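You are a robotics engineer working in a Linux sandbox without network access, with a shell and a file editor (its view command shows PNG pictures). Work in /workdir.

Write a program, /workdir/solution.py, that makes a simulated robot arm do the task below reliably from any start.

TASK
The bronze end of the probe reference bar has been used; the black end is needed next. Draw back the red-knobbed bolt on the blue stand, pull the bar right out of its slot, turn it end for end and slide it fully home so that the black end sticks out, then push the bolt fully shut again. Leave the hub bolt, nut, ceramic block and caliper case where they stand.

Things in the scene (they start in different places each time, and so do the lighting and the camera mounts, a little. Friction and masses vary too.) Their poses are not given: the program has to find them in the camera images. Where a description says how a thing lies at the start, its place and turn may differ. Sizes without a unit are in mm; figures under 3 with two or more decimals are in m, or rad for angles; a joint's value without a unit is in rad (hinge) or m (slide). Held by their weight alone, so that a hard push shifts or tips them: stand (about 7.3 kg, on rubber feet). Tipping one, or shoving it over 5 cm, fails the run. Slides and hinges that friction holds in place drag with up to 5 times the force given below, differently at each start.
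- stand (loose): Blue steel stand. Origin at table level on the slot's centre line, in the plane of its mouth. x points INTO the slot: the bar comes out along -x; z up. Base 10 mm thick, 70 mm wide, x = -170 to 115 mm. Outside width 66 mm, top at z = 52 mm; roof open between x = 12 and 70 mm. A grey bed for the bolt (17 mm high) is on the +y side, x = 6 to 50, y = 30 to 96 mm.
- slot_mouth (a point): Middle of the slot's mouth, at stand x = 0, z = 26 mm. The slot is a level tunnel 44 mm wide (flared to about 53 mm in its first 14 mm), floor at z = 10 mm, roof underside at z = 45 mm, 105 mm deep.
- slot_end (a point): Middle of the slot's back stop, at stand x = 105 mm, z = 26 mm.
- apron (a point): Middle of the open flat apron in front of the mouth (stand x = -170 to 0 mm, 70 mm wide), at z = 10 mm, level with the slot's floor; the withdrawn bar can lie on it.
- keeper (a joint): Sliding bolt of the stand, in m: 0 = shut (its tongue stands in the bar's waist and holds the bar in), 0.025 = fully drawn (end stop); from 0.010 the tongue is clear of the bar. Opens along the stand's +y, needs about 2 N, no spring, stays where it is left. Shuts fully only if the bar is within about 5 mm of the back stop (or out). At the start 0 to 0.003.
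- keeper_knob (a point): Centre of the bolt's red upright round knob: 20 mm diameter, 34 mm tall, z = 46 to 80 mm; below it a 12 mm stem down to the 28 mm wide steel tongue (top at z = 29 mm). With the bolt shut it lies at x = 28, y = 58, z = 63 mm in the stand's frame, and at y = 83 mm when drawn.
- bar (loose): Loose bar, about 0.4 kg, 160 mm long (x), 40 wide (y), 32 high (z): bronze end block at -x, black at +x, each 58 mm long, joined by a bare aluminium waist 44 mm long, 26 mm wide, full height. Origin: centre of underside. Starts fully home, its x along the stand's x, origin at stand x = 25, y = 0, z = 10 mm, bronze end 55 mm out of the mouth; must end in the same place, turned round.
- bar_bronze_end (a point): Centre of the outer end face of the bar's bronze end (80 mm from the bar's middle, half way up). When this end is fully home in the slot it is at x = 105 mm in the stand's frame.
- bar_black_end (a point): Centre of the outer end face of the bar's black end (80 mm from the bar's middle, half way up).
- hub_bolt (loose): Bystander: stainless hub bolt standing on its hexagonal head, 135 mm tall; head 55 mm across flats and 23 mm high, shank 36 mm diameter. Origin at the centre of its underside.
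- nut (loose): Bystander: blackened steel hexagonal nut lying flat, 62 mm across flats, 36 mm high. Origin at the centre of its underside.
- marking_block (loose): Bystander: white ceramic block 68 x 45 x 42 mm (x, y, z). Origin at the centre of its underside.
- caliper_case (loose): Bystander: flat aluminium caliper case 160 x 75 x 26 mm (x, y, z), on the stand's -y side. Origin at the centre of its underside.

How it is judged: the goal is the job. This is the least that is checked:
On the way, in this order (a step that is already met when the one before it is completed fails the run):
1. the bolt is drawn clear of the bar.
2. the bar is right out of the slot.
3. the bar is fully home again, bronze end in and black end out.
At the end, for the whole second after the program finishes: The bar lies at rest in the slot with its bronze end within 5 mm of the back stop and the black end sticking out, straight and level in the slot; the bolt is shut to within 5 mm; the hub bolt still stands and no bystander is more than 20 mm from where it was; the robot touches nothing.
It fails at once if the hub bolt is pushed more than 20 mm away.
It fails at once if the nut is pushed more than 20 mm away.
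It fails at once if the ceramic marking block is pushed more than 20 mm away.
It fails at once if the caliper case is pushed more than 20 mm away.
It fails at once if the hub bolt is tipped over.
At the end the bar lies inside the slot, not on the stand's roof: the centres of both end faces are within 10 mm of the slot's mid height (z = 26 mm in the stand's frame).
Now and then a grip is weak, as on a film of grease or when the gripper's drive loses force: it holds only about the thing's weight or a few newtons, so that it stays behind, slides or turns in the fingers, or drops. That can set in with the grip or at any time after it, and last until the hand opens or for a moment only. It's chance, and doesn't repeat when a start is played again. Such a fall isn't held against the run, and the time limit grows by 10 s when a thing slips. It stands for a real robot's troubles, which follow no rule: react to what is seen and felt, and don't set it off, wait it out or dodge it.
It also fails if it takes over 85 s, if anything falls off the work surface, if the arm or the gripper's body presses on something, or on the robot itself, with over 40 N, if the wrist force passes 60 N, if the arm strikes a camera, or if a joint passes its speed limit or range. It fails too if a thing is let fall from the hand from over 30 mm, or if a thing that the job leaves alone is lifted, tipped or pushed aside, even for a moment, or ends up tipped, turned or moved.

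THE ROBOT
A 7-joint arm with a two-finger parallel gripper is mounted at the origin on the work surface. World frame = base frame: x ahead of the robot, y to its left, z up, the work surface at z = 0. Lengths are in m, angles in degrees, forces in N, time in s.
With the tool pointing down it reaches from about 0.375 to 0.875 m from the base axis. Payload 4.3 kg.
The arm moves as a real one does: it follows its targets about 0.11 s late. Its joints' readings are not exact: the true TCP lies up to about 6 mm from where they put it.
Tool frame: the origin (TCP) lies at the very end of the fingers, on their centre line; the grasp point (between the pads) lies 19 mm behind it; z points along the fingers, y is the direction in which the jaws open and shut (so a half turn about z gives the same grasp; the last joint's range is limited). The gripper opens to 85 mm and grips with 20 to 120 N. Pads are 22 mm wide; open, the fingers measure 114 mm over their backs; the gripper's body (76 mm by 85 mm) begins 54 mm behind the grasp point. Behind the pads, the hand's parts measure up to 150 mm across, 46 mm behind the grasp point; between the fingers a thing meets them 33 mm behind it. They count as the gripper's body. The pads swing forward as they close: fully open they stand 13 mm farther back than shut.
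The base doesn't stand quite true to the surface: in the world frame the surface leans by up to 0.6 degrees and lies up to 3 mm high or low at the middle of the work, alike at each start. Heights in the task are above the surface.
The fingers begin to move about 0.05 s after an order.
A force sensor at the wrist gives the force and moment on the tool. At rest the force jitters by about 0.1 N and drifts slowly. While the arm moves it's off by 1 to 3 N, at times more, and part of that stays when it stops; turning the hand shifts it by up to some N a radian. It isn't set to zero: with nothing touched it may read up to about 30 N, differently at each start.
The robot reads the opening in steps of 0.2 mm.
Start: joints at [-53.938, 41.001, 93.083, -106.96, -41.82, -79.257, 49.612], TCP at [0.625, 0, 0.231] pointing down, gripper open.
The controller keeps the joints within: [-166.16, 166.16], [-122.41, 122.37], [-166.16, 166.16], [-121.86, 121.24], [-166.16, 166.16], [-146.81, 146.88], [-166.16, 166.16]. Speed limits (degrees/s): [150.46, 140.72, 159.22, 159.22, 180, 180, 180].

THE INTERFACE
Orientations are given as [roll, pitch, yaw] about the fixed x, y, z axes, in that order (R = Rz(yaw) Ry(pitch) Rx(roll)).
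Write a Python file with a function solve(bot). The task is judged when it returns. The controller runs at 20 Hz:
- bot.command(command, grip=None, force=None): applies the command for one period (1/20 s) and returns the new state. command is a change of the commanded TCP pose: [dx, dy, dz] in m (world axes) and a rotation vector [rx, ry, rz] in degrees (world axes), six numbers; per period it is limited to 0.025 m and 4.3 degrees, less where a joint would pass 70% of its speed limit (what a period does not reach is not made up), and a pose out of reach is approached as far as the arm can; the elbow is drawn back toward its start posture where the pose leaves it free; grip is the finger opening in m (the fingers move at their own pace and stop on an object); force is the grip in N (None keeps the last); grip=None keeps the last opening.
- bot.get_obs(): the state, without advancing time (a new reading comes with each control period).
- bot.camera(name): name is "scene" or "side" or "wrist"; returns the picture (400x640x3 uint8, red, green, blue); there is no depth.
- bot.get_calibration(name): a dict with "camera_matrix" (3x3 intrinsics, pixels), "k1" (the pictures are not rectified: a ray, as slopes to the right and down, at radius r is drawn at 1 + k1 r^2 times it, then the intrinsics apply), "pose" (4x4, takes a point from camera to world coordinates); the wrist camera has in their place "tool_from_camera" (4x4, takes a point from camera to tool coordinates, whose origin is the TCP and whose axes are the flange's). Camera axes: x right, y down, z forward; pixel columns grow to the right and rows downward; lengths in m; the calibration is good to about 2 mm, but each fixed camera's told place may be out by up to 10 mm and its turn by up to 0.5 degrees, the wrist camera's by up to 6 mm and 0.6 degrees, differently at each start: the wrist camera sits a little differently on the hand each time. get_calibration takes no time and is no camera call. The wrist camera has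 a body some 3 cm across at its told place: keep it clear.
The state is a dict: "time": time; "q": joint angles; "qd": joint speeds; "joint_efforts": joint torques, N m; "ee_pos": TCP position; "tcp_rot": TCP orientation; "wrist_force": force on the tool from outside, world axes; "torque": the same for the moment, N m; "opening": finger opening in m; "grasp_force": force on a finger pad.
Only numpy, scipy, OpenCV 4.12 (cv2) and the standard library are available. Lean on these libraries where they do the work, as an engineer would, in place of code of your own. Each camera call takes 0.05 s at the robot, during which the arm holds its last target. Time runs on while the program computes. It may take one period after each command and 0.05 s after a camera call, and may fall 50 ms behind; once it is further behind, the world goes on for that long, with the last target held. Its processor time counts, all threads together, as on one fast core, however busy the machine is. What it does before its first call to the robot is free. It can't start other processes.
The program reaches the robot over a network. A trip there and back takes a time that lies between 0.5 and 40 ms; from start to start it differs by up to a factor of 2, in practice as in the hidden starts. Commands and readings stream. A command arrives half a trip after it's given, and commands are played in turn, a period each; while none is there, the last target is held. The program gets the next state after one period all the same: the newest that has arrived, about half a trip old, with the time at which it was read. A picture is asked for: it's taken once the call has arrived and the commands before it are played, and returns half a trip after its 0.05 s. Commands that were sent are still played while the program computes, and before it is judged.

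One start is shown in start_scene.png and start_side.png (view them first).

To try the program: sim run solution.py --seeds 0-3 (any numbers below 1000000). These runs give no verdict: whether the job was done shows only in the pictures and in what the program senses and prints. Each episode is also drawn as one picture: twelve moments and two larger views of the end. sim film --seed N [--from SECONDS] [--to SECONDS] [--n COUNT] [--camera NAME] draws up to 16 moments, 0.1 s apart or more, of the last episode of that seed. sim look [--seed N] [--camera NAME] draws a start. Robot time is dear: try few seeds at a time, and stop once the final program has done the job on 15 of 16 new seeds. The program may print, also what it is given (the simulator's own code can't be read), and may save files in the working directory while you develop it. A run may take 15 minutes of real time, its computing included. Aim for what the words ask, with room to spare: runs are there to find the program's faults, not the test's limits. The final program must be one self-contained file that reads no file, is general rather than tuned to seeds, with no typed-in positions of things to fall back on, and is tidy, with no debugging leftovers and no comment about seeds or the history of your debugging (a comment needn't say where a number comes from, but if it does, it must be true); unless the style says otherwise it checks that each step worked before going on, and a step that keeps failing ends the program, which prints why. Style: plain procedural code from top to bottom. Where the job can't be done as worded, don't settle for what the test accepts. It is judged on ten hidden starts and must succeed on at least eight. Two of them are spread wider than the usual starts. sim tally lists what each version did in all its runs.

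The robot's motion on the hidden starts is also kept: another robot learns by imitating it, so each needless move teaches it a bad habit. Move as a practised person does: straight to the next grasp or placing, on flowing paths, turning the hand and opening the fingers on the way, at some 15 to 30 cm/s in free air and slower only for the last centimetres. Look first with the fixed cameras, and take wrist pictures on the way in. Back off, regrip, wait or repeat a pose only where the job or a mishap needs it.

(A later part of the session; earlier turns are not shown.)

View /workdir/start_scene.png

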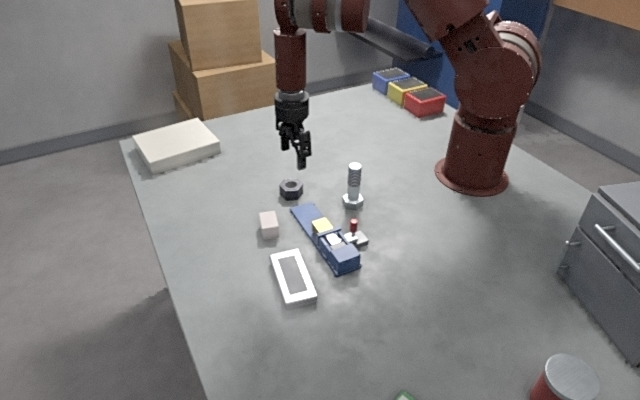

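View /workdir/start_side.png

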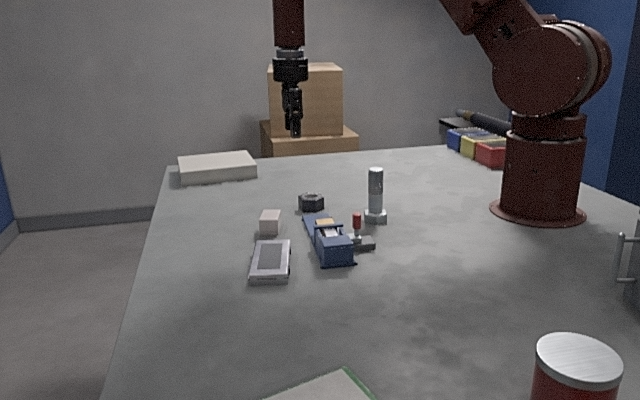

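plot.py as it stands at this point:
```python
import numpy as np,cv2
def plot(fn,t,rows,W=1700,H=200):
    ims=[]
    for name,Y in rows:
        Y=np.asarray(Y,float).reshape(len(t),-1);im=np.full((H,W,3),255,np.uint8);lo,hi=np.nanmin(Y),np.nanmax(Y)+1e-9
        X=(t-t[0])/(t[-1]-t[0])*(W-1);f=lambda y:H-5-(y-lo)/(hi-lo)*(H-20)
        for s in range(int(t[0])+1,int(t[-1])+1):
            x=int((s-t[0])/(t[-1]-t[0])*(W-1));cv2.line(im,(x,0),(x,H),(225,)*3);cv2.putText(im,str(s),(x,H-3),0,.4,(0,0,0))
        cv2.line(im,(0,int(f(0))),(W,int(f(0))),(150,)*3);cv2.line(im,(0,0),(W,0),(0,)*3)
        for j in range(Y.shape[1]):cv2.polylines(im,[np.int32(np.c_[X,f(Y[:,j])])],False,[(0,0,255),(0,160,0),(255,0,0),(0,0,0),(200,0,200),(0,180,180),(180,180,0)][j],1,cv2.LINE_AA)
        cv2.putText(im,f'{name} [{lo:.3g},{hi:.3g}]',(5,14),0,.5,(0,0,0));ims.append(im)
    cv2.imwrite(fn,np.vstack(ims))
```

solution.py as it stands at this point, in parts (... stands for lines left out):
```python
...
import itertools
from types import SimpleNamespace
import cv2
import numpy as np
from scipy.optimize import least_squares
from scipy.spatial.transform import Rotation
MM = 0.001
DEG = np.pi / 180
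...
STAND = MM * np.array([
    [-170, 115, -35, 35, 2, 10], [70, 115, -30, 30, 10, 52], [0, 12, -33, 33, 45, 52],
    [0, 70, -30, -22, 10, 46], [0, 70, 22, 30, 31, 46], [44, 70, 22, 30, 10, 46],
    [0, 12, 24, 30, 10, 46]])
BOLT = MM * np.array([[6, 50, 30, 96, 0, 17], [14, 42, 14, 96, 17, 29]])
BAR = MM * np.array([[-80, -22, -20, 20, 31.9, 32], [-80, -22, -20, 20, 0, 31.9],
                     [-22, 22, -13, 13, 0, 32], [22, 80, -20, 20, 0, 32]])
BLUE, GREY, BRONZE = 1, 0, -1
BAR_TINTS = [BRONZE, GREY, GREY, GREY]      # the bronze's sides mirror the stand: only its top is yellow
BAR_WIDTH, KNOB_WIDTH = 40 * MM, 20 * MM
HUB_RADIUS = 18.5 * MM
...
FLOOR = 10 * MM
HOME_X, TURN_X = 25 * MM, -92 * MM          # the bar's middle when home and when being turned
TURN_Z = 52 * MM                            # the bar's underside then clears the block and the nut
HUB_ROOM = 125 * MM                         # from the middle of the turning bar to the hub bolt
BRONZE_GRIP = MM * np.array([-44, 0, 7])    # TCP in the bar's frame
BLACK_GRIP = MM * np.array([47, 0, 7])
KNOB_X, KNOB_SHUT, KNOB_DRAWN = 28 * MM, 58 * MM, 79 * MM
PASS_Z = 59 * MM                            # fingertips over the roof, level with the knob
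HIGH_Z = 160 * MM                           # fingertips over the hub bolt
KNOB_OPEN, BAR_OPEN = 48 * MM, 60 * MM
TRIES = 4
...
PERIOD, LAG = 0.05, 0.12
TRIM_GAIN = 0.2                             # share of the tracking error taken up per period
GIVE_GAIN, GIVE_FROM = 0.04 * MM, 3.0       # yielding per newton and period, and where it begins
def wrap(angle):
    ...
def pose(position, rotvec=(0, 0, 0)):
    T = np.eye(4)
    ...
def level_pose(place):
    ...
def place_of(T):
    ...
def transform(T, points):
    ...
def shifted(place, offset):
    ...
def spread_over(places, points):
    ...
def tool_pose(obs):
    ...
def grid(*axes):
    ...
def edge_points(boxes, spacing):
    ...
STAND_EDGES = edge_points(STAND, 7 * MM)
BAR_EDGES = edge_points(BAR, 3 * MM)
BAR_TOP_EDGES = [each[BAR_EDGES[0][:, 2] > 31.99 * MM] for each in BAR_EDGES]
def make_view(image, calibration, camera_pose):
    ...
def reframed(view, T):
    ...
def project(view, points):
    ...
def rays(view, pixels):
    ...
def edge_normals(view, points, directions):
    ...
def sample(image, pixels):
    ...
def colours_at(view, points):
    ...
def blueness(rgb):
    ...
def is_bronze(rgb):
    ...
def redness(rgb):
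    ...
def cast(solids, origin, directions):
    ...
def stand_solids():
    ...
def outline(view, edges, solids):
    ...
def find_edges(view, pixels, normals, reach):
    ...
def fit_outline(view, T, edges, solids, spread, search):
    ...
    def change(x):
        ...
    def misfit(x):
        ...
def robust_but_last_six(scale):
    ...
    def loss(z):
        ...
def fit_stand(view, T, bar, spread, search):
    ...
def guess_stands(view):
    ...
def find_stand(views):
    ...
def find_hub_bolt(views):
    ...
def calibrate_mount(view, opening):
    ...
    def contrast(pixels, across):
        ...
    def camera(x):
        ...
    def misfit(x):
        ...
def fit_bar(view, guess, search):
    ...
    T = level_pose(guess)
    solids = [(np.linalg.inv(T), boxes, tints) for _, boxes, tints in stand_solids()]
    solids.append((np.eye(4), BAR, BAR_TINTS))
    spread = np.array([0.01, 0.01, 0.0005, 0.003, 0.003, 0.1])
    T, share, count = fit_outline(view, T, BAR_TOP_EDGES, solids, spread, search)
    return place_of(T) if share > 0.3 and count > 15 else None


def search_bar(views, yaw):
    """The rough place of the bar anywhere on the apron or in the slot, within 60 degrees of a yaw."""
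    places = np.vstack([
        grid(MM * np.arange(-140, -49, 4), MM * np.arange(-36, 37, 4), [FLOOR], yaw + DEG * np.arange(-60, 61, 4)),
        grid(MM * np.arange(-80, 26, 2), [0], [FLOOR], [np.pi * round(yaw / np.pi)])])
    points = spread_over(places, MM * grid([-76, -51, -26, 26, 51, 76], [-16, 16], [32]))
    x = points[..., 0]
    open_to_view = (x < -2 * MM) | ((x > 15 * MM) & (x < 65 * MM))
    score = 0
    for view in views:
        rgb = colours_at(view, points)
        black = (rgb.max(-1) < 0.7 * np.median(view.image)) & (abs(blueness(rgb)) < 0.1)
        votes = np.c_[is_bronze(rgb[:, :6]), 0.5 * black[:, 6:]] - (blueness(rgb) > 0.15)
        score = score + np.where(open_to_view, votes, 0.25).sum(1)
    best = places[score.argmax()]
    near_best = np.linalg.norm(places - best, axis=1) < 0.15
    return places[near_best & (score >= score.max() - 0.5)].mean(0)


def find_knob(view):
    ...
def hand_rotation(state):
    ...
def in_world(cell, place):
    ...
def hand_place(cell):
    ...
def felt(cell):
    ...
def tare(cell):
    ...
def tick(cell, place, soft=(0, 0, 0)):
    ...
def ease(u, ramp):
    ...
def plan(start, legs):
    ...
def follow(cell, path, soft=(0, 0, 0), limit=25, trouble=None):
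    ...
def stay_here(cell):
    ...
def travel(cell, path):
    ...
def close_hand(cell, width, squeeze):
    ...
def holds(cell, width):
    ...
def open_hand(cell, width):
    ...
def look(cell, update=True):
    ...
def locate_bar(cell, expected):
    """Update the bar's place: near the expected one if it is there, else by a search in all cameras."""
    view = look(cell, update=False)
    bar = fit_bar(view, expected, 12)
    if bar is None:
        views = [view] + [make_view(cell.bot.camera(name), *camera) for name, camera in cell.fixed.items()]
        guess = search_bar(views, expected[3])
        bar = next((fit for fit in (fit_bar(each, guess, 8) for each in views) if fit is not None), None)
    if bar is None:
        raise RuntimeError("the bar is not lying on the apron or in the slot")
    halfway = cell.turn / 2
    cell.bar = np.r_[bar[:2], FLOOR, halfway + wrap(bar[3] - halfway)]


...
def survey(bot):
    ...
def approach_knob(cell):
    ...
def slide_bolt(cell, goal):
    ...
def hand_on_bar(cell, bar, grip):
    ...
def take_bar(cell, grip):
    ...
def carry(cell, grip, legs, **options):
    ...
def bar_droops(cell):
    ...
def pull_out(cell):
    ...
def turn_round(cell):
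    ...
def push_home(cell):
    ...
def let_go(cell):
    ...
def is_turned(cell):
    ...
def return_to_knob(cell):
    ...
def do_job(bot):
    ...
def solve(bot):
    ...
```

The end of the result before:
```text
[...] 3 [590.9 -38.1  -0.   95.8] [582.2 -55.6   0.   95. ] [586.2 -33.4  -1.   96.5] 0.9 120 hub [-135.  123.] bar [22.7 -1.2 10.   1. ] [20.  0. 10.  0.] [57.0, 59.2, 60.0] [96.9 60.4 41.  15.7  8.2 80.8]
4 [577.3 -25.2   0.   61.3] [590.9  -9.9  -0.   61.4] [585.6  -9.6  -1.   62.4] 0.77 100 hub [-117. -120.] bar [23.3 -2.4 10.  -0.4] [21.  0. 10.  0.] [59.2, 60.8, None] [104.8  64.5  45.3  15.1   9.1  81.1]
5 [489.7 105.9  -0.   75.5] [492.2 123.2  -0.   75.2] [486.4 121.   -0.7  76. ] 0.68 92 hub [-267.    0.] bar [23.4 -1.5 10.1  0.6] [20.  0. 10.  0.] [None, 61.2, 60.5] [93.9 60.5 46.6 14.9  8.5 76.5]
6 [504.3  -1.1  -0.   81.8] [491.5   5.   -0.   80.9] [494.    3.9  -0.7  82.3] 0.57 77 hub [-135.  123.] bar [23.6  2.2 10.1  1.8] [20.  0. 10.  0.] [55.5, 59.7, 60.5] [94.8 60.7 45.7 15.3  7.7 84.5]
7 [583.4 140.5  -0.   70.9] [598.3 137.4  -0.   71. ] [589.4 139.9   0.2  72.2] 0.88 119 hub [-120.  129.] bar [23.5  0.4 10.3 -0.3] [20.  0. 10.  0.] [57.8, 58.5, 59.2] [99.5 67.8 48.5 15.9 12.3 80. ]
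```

```bash
cd /workdir; mkdir -p logs; cat > wrap.txt <<'E'

import pickle,os
_L=[];_P=[];_E=[];_C=[None]
np.set_printoptions(precision=1,suppress=True,linewidth=200)
_sh=lambda p:None if p is None else np.r_[np.array(p[:3])*1e3,p[3]/DEG]
_tick=tick
def tick(cell,place,soft=(0,0,0)):
    _C[0]=cell;_tick(cell,place,soft)
    _L.append(dict(cell.obs,place=cell.place.copy(),hand=hand_place(cell),felt=felt(cell),give=cell.give.copy(),trim=cell.trim.copy(),bar=cell.bar.copy(),stand=cell.stand.copy(),tq=cell.obs['torque']-cell.torque_zero))
def _wrap(n):
    f=globals()[n]
    def g(*a,**k):
        r=f(*a,**k);c=_C[0]
        if n=='look':_P.append((c.obs['time'],r.image.astype(np.uint8),r.K,r.k1,r.T,c.bar.copy()))
        if n=='survey':print('stand',_sh(r.stand),'pivot',r.pivot*1e3,'turn',round(r.turn/DEG),'yaw0',round((r.heading+r.stand[3])/DEG))
        elif c is not None:
            x=_sh(r) if n in('fit_bar','search_bar') else (round(r[1],2),r[2],_sh(place_of(r[0]))) if n=='fit_stand' else r and round(r*1e3,1) if n=='find_knob' else r if n!='look' else ''
            if n!='look' and (VERBOSE or n in('fit_bar','search_bar','find_knob')):print(f"{c.obs['time']:.2f} {n} {x} hand {_sh(hand_place(c))} F {felt(c)} open {c.obs['opening']*1e3:.1f} {c.obs['grasp_force']:.0f}N")
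        return r
    globals()[n]=g
VERBOSE=True
for _n in 'survey look fit_stand fit_bar search_bar find_knob close_hand follow_ slide_bolt pull_out turn_round push_home return_to_knob'.split():
    if _n in globals():_wrap(_n)
_solve=solve
def solve(bot):
    try:_solve(bot)
    finally:
        k=len(os.listdir('/workdir/logs'));pickle.dump((_L,_P),open(f'/workdir/logs/{k}.pkl','wb'));print('log',k)
E
cat > pl.py <<'E'
import pickle,sys,numpy as np,cv2
from plot import plot
L,P=pickle.load(open(f'logs/{sys.argv[1]}.pkl','rb'));A=lambda k:np.array([o[k] for o in L]);t=A('time')
pd=np.array([np.interp(t-.12,t,c) for c in A('place').T]).T;y=A('stand')[:,3]+A('bar')[:,3];tq=A('tq')
r=A('tcp_rot');r[:,0]=r[:,0]%360-180
plot('a.png',t,[('hand',A('hand')[:,:3]*1e3),('err',np.clip((A('hand')-pd)[:,:3]*1e3,-12,12)),('tilt,yawerr',np.c_[r[:,:2],np.degrees((A('hand')-pd)[:,3])]),('felt',A('felt')),('give',A('give')*1e3),('trim',A('trim')[:,:3]*1e3),('tq',np.clip(np.c_[tq[:,0]*np.cos(y)+tq[:,1]*np.sin(y),-tq[:,0]*np.sin(y)+tq[:,1]*np.cos(y),tq[:,2]],-.5,.5)),('open,gf',np.c_[A('opening')*1e3,A('grasp_force')]),('q',A('q'))],H=170)
I=[p[1][:,:,::-1].copy() for p in P]
for im,p in zip(I,P):cv2.putText(im,f'{p[0]:.2f}',(5,20),0,.7,(0,255,0),2)
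I+=[I[0]*0]*(-len(I)%3)
cv2.imwrite('b.png',np.vstack([np.hstack(I[i:i+3]) for i in range(0,len(I),3)]))
E
cat solution.py wrap.txt > dev.py; sim run dev.py --seeds 3; python3 pl.py 0
```

View /workdir/a.png

View /workdir/b.png

```text
seed 3: ran (7.64 s, 0.12 s of it while the program computed)
  peaks (forces smoothed over 0.04 s; joint_speed as a share of its limit): {'wrist_N': 36.44, 'joint_speed': 0.51}
  printed:
    stand [586.6 -46.9   0.   95.4] pivot [-92.   0.] turn 180 yaw0 -85
    1.52 fit_stand (0.86, 75, array([588.8, -32.6,   0.1,  97.2])) hand [  31.4   43.5  168.3 -166.9] F [-0.9  0.7 -0.9] open 47.9 0N
    2.52 close_hand True hand [  27.1   59.4   61.2 -179.9] F [ 10.8   7.9 -27.3] open 18.4 40N
    2.88 fit_stand (0.42, 34, array([588.3, -33.4,  -1.1,  96.5])) hand [  27.3   60.7   59.3 -179.9] F [-0.4 -0.2  0.6] open 47.9 0N
    2.88 find_knob 59.5 hand [  27.2   60.5   60.4 -179.2] F [-0.4 -0.2  0.6] open 47.9 0N
    3.48 close_hand True hand [  27.8   59.9   62.4 -180.1] F [  3.8  -5.6 -21.8] open 18.4 40N
    3.85 fit_stand (0.44, 36, array([588.3, -33.3,  -2.1,  96.4])) hand [  27.4   58.4   62.6 -180.2] F [-0.1 -0.1  0.1] open 47.9 0N
    3.85 find_knob 60.0 hand [  27.2   58.4   63.6 -180.1] F [-0.1 -0.1  0.1] open 47.9 0N
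    4.45 close_hand True hand [  29.1   60.3   61.  -180. ] F [ 4.6 -5.   7.4] open 18.6 40N
    5.02 fit_stand (0.44, 36, array([587.9, -33.6,  -2.5,  96.2])) hand [  27.5   62.5   62.3 -180.4] F [-0.1 -0.6 -0.4] open 47.9 0N
    5.02 find_knob 66.5 hand [  27.6   62.1   62.7 -180.2] F [-0.1 -0.6 -0.4] open 47.9 0N
    5.62 close_hand True hand [  26.2   68.4   59.8 -180.3] F [-30.   -3.9  13.7] open 18.6 40N
    6.03 fit_stand (0.37, 30, array([588.6, -31.2,  -2.3,  96.1])) hand [  27.8   69.    60.  -180. ] F [-0.3  0.6 -0.1] open 47.9 0N
    6.03 find_knob 69.2 hand [  25.3   70.    59.8 -179.9] F [-0.3  0.6 -0.1] open 47.9 0N
    stopped: the bolt does not slide
    log 0
seed 3 drawn, picture: /workdir/pics/film_10_3.png
1 run
```

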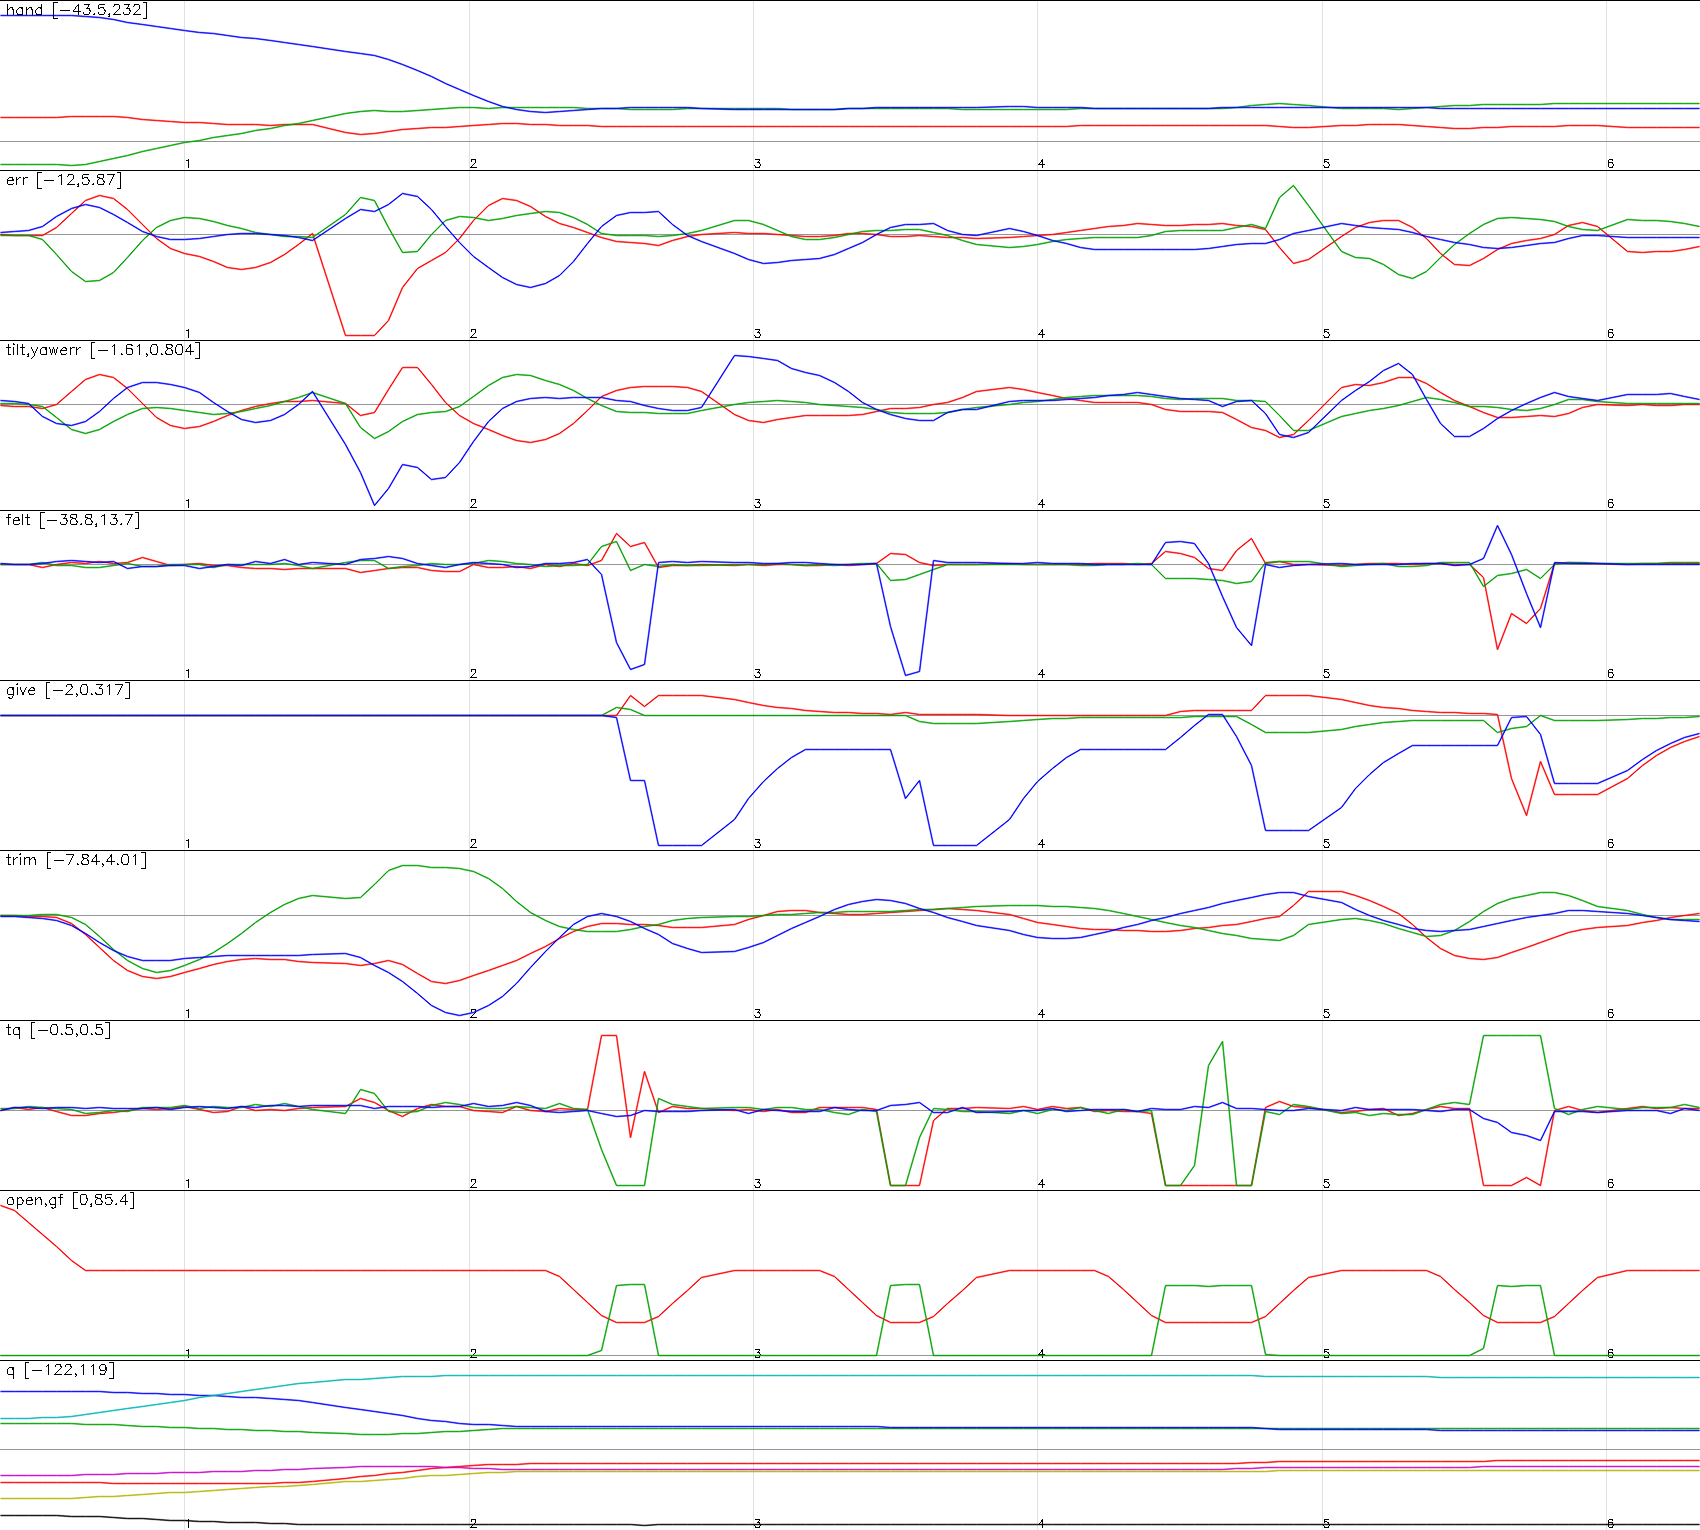

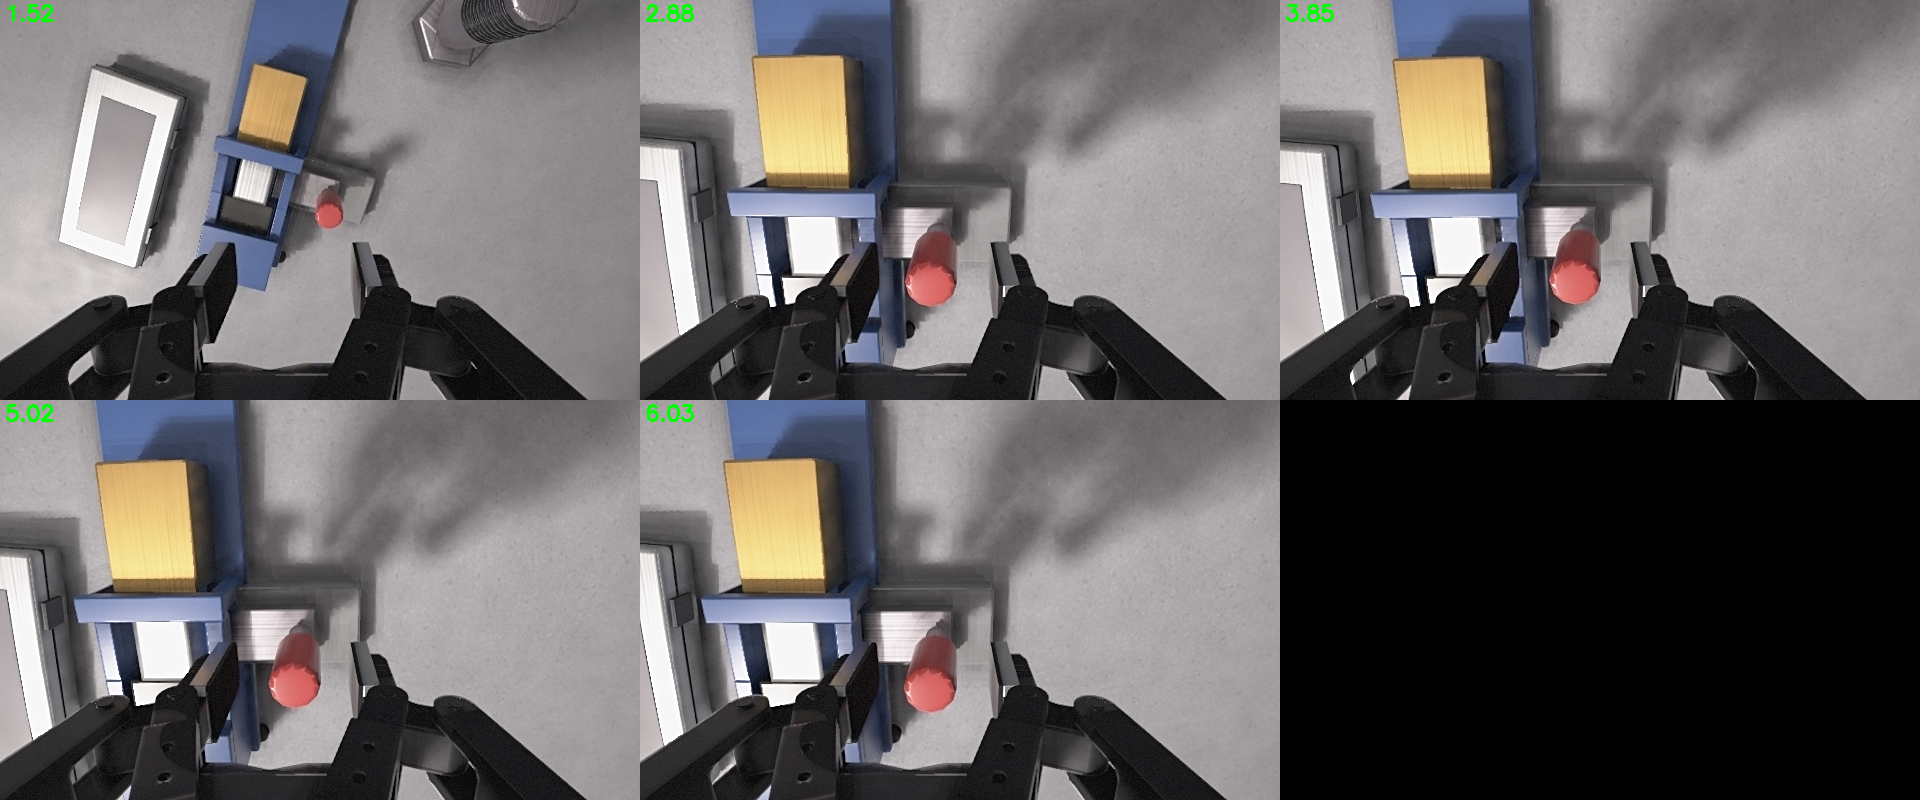

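```bash
cd /workdir; cat > id.py <<'E'
import pickle,numpy as np
from scipy.spatial.transform import Rotation as R
from scipy.optimize import least_squares
from plot import plot
np.set_printoptions(precision=3,suppress=True,linewidth=200)
L,P,F=pickle.load(open('e/x0.pkl','rb'));O=[o for x,g,o in L];X=np.array([x for x,g,o in L])
L2,_=pickle.load(open('logs/0.pkl','rb'))
A=lambda k,O=O:np.array([o[k] for o in O])
Q=np.radians(A('q',O+L2));Pp=A('ee_pos',O+L2);Rr=R.from_euler('xyz',A('tcp_rot',O+L2),degrees=True)
def fk(x,Q,sg):
    Rm=R.identity(len(Q));p=np.zeros((len(Q),3));ax=[];pt=[]
    for i in range(7):
        a=np.eye(3)[2 if i%2==0 else 1]*sg[i];p=p+Rm.apply(x[3*i:3*i+3]);ax.append(Rm.apply(a));pt.append(p);Rm=Rm*R.from_rotvec(Q[:,i:i+1]*a)
    p=p+Rm.apply(x[21:24]);return p,Rm*R.from_rotvec(x[24:27]),np.array(ax),np.array(pt)
import itertools
best=[]
for sg in itertools.product((1,-1),repeat=7):
    r=fk(np.zeros(27),Q[::20],sg)[1].inv()*Rr[::20];best.append(((r*r[0].inv()).magnitude().max(),sg,r[0].as_rotvec()))
b=min(best,key=lambda b:b[0]);print(b);sg=b[1]
def res(x):
    p,r,_,_=fk(x,Q[::3],sg);return np.r_[(p-Pp[::3]).ravel(),(r.inv()*Rr[::3]).as_rotvec().ravel()*.3,x[:24]*1e-5]
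r=least_squares(res,np.r_[np.zeros(24),b[2]]);print(abs(r.fun).max(),r.x.reshape(-1,3))
n=len(O);p,_,ax,pt=fk(r.x,Q[:n],sg);J=np.concatenate([np.cross(ax,p-pt),ax],2).transpose(1,2,0)
t=A('time');Xd=np.array([np.interp(t-.12,t,c) for c in X.T]).T
err=np.c_[A('ee_pos')-Xd[:,:3],(Rr[:n]*R.from_euler('xz',np.c_[np.full(n,180),Xd[:,3]],degrees=True).inv()).as_rotvec()]
qd=A('qd');qdd=np.gradient(qd,t,axis=0)
for v0 in(.1,.3,1,3):
    B=np.concatenate([J*np.tanh(qd/v0)[:,None],J*qd[:,None],J*qdd[:,None]],2);w=np.array([1,1,1,.3,.3,.3])
    c=np.linalg.lstsq((B*w[:,None]).reshape(-1,21),(err*w).ravel(),rcond=None)[0];print(v0,np.degrees(c).reshape(3,7),err[:,:3].std(0)*1e3,(err-B@c)[:,:3].std(0)*1e3)
E=A('joint_efforts')
plot('a.png',t,[('err',err[:,:3]*1e3),('resid',(err-B@c)[:,:3]*1e3),('qd',np.clip(qd[:,:6],-8,8))]+[(f'eff{i}',np.c_[E[:,i],E[:,i].mean()+np.clip(qd[:,i],-3,3)]) for i in range(4)])
E
python3 id.py
```

View /workdir/a.png

```text
(np.float64(7.895663933836502e-16), (1, 1, 1, -1, 1, -1, 1), array([ 0.   , -0.   ,  3.142]))
2.4605500416694547e-06 [[-0.     0.     0.182]
 [ 0.     0.055  0.182]
 [ 0.     0.055  0.246]
 [-0.    -0.045  0.246]
 [-0.    -0.045  0.196]
 [ 0.    -0.035  0.196]
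 [-0.    -0.035  0.186]
 [-0.    -0.     0.186]
 [ 0.     0.     3.142]]
0.1 [[-0.109  0.023 -0.091 -0.223 -0.169 -0.147 -0.086]
 [ 0.002 -0.002  0.002 -0.001  0.001  0.004  0.005]
 [-0.004 -0.006 -0.004 -0.004 -0.002 -0.003  0.001]] [3.108 2.725 2.385] [2.27  1.864 1.851]
0.3 [[-0.124  0.017 -0.122 -0.263 -0.209 -0.174 -0.121]
 [ 0.003 -0.001  0.003  0.001  0.003  0.007  0.005]
 [-0.004 -0.005 -0.004 -0.004 -0.002 -0.003  0.001]] [3.108 2.725 2.385] [2.204 1.819 1.81 ]
1 [[-0.146  0.017 -0.151 -0.329 -0.256 -0.204 -0.153]
 [ 0.003 -0.     0.004  0.004  0.006  0.009  0.006]
 [-0.004 -0.005 -0.003 -0.004 -0.002 -0.003  0.001]] [3.108 2.725 2.385] [2.146 1.787 1.773]
3 [[-0.173  0.005 -0.174 -0.486 -0.336 -0.288 -0.173]
 [ 0.004  0.     0.004  0.008  0.011  0.013  0.007]
 [-0.004 -0.005 -0.003 -0.004 -0.002 -0.003  0.001]] [3.108 2.725 2.385] [2.046 1.781 1.697]
```

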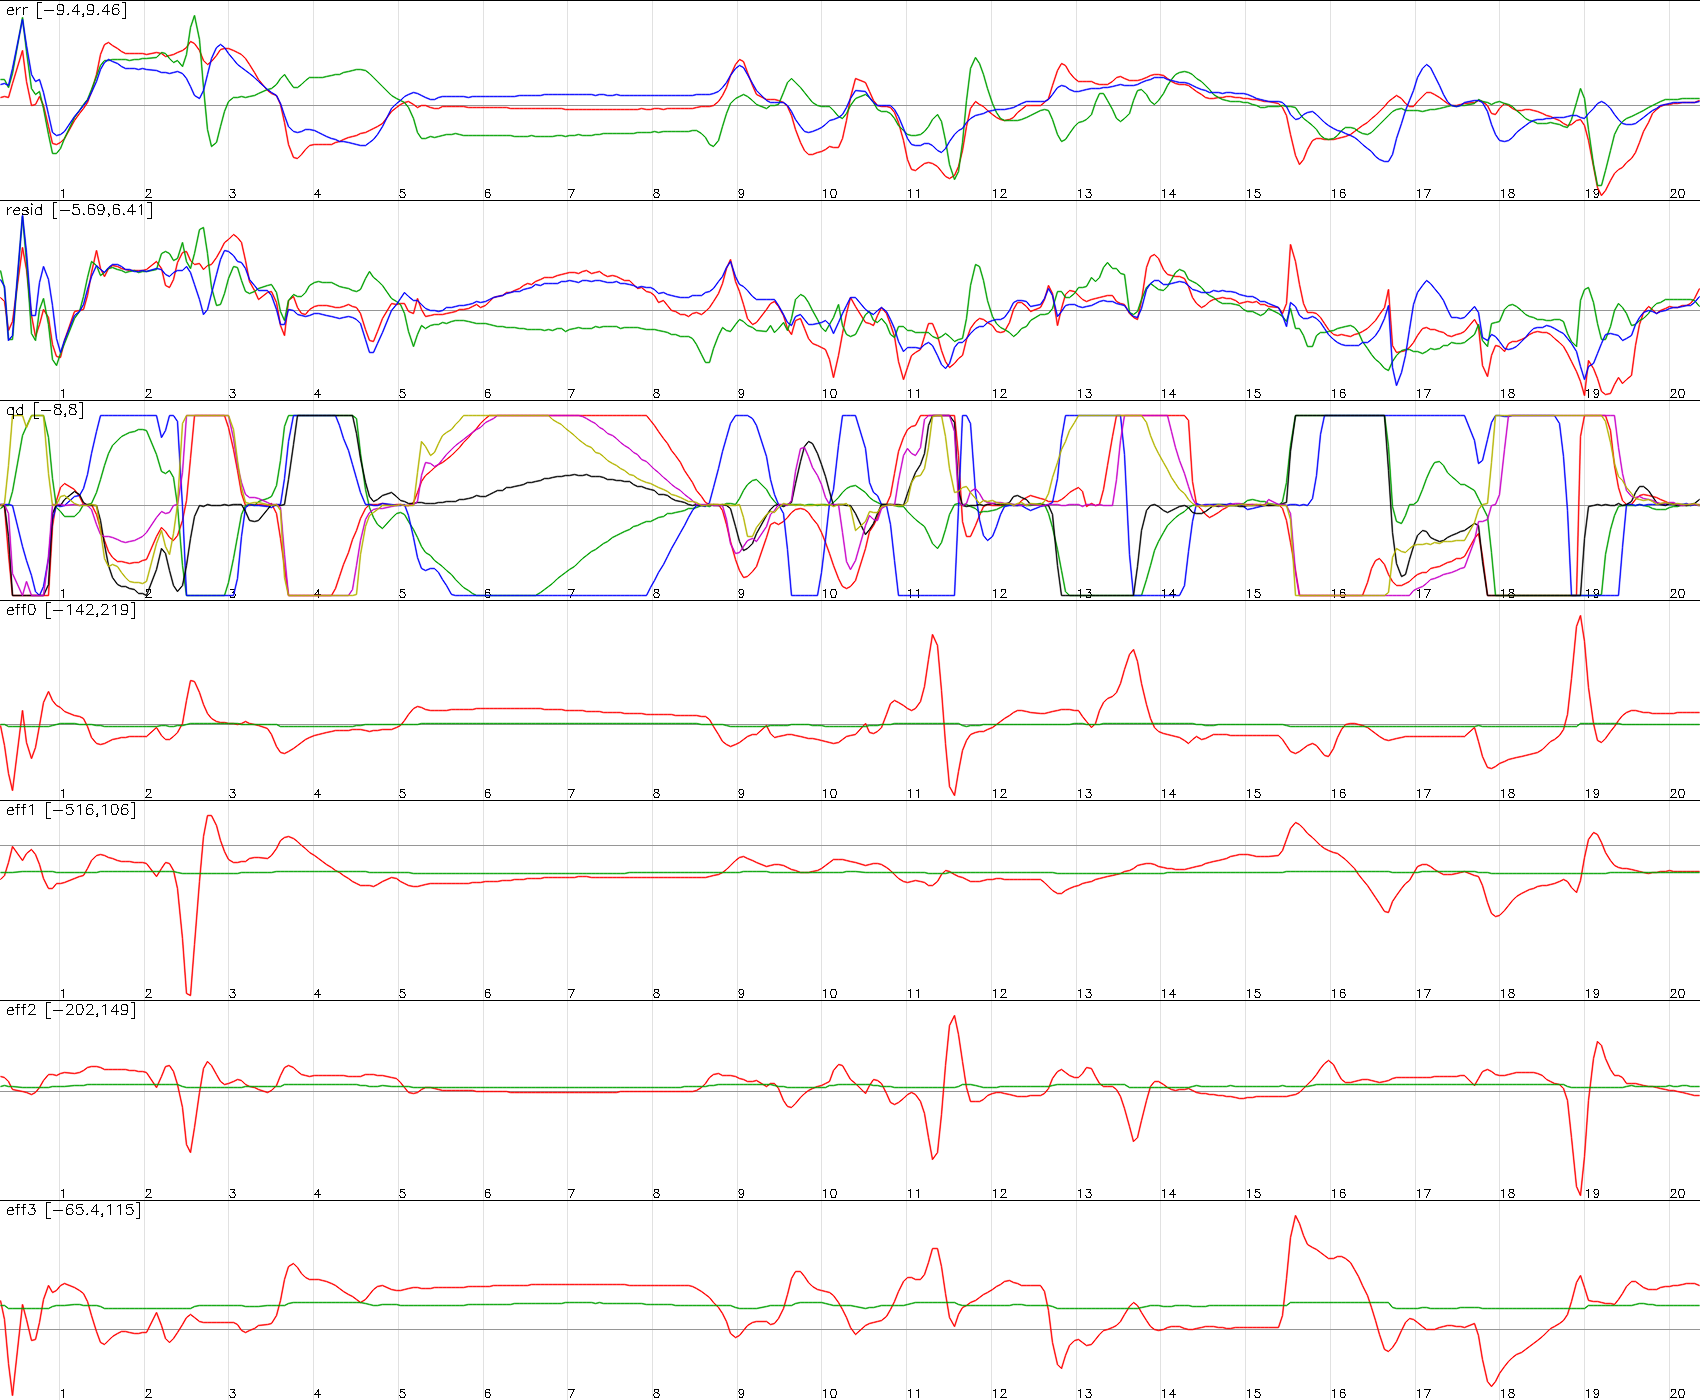

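```bash
cd /workdir; cat > exp2.py <<'E'
import numpy as np, pickle, sys
sys.path.insert(0,'/workdir')
from solution import plan
def solve(bot):
    o=bot.get_obs();sent=o['ee_pos'].copy();cur=np.r_[sent,0.];T=[o['time']];R=[sent.copy()];trim=np.zeros(3);L=[]
    def run(path,cfg):
        nonlocal o,sent,trim,cur
        g,leak,kp=cfg
        for p in path:
            e=np.array([np.interp(o['time']-.12,T,c) for c in np.array(R).T])-o['ee_pos']
            trim=trim*(1-leak)+g*e;c=p[:3]+trim+kp*e
            o=bot.command([*(c-sent),0,0,0]);sent=c;T.append(o['time']);R.append(p[:3]);L.append((p,cfg,o));cur=p
    a=np.array([.56,.0,.2,0])
    run(plan(cur,[(a,.2,0)]),(0,0,0))
    for cfg in((0,1,0),(.08,0,0),(.2,.15,0),(.1,.02,.5),(.3,.15,.5)):
        run(plan(cur,[(a-[0,0,.04,0],.12,0)]),cfg);run([cur]*6,cfg)
        run(plan(cur,[(cur+[.02,-.115,0,0],.12,0)]),cfg);run([cur]*6,cfg)
        run(plan(cur,[(a-[0,0,.04,0],.1,0)]),cfg);run([cur]*4,cfg)
        run(plan(cur,[(a,.15,0)]),cfg)
    pickle.dump(L,open('/workdir/e/y.pkl','wb'))
E
sim run exp2.py --seeds 3; python3 -c "
import pickle,numpy as np
from plot import plot
L=pickle.load(open('e/y.pkl','rb'));A=lambda k:np.array([o[k] for x,g,o in L]);t=A('time');X=np.array([x[:3] for x,g,o in L])
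Xd=np.array([np.interp(t-.12,t,c) for c in X.T]).T;r=A('tcp_rot');r[:,0]=r[:,0]%360-180
plot('a.png',t,[('pos',X-X[-1]),('cfg',[g for x,g,o in L]),('err',(A('ee_pos')-Xd)*1e3),('rot',r),('qd',np.clip(A('qd'),-20,20)),('q4',A('q')[:,3])],W=1900,H=250)"
```

View /workdir/a.png

```text
seed 3: ran (26.81 s)
  peaks (forces smoothed over 0.04 s; joint_speed as a share of its limit): {'wrist_N': 24.85, 'joint_speed': 0.7}
seed 3 drawn, picture: /workdir/pics/film_11_3.png
1 run
```

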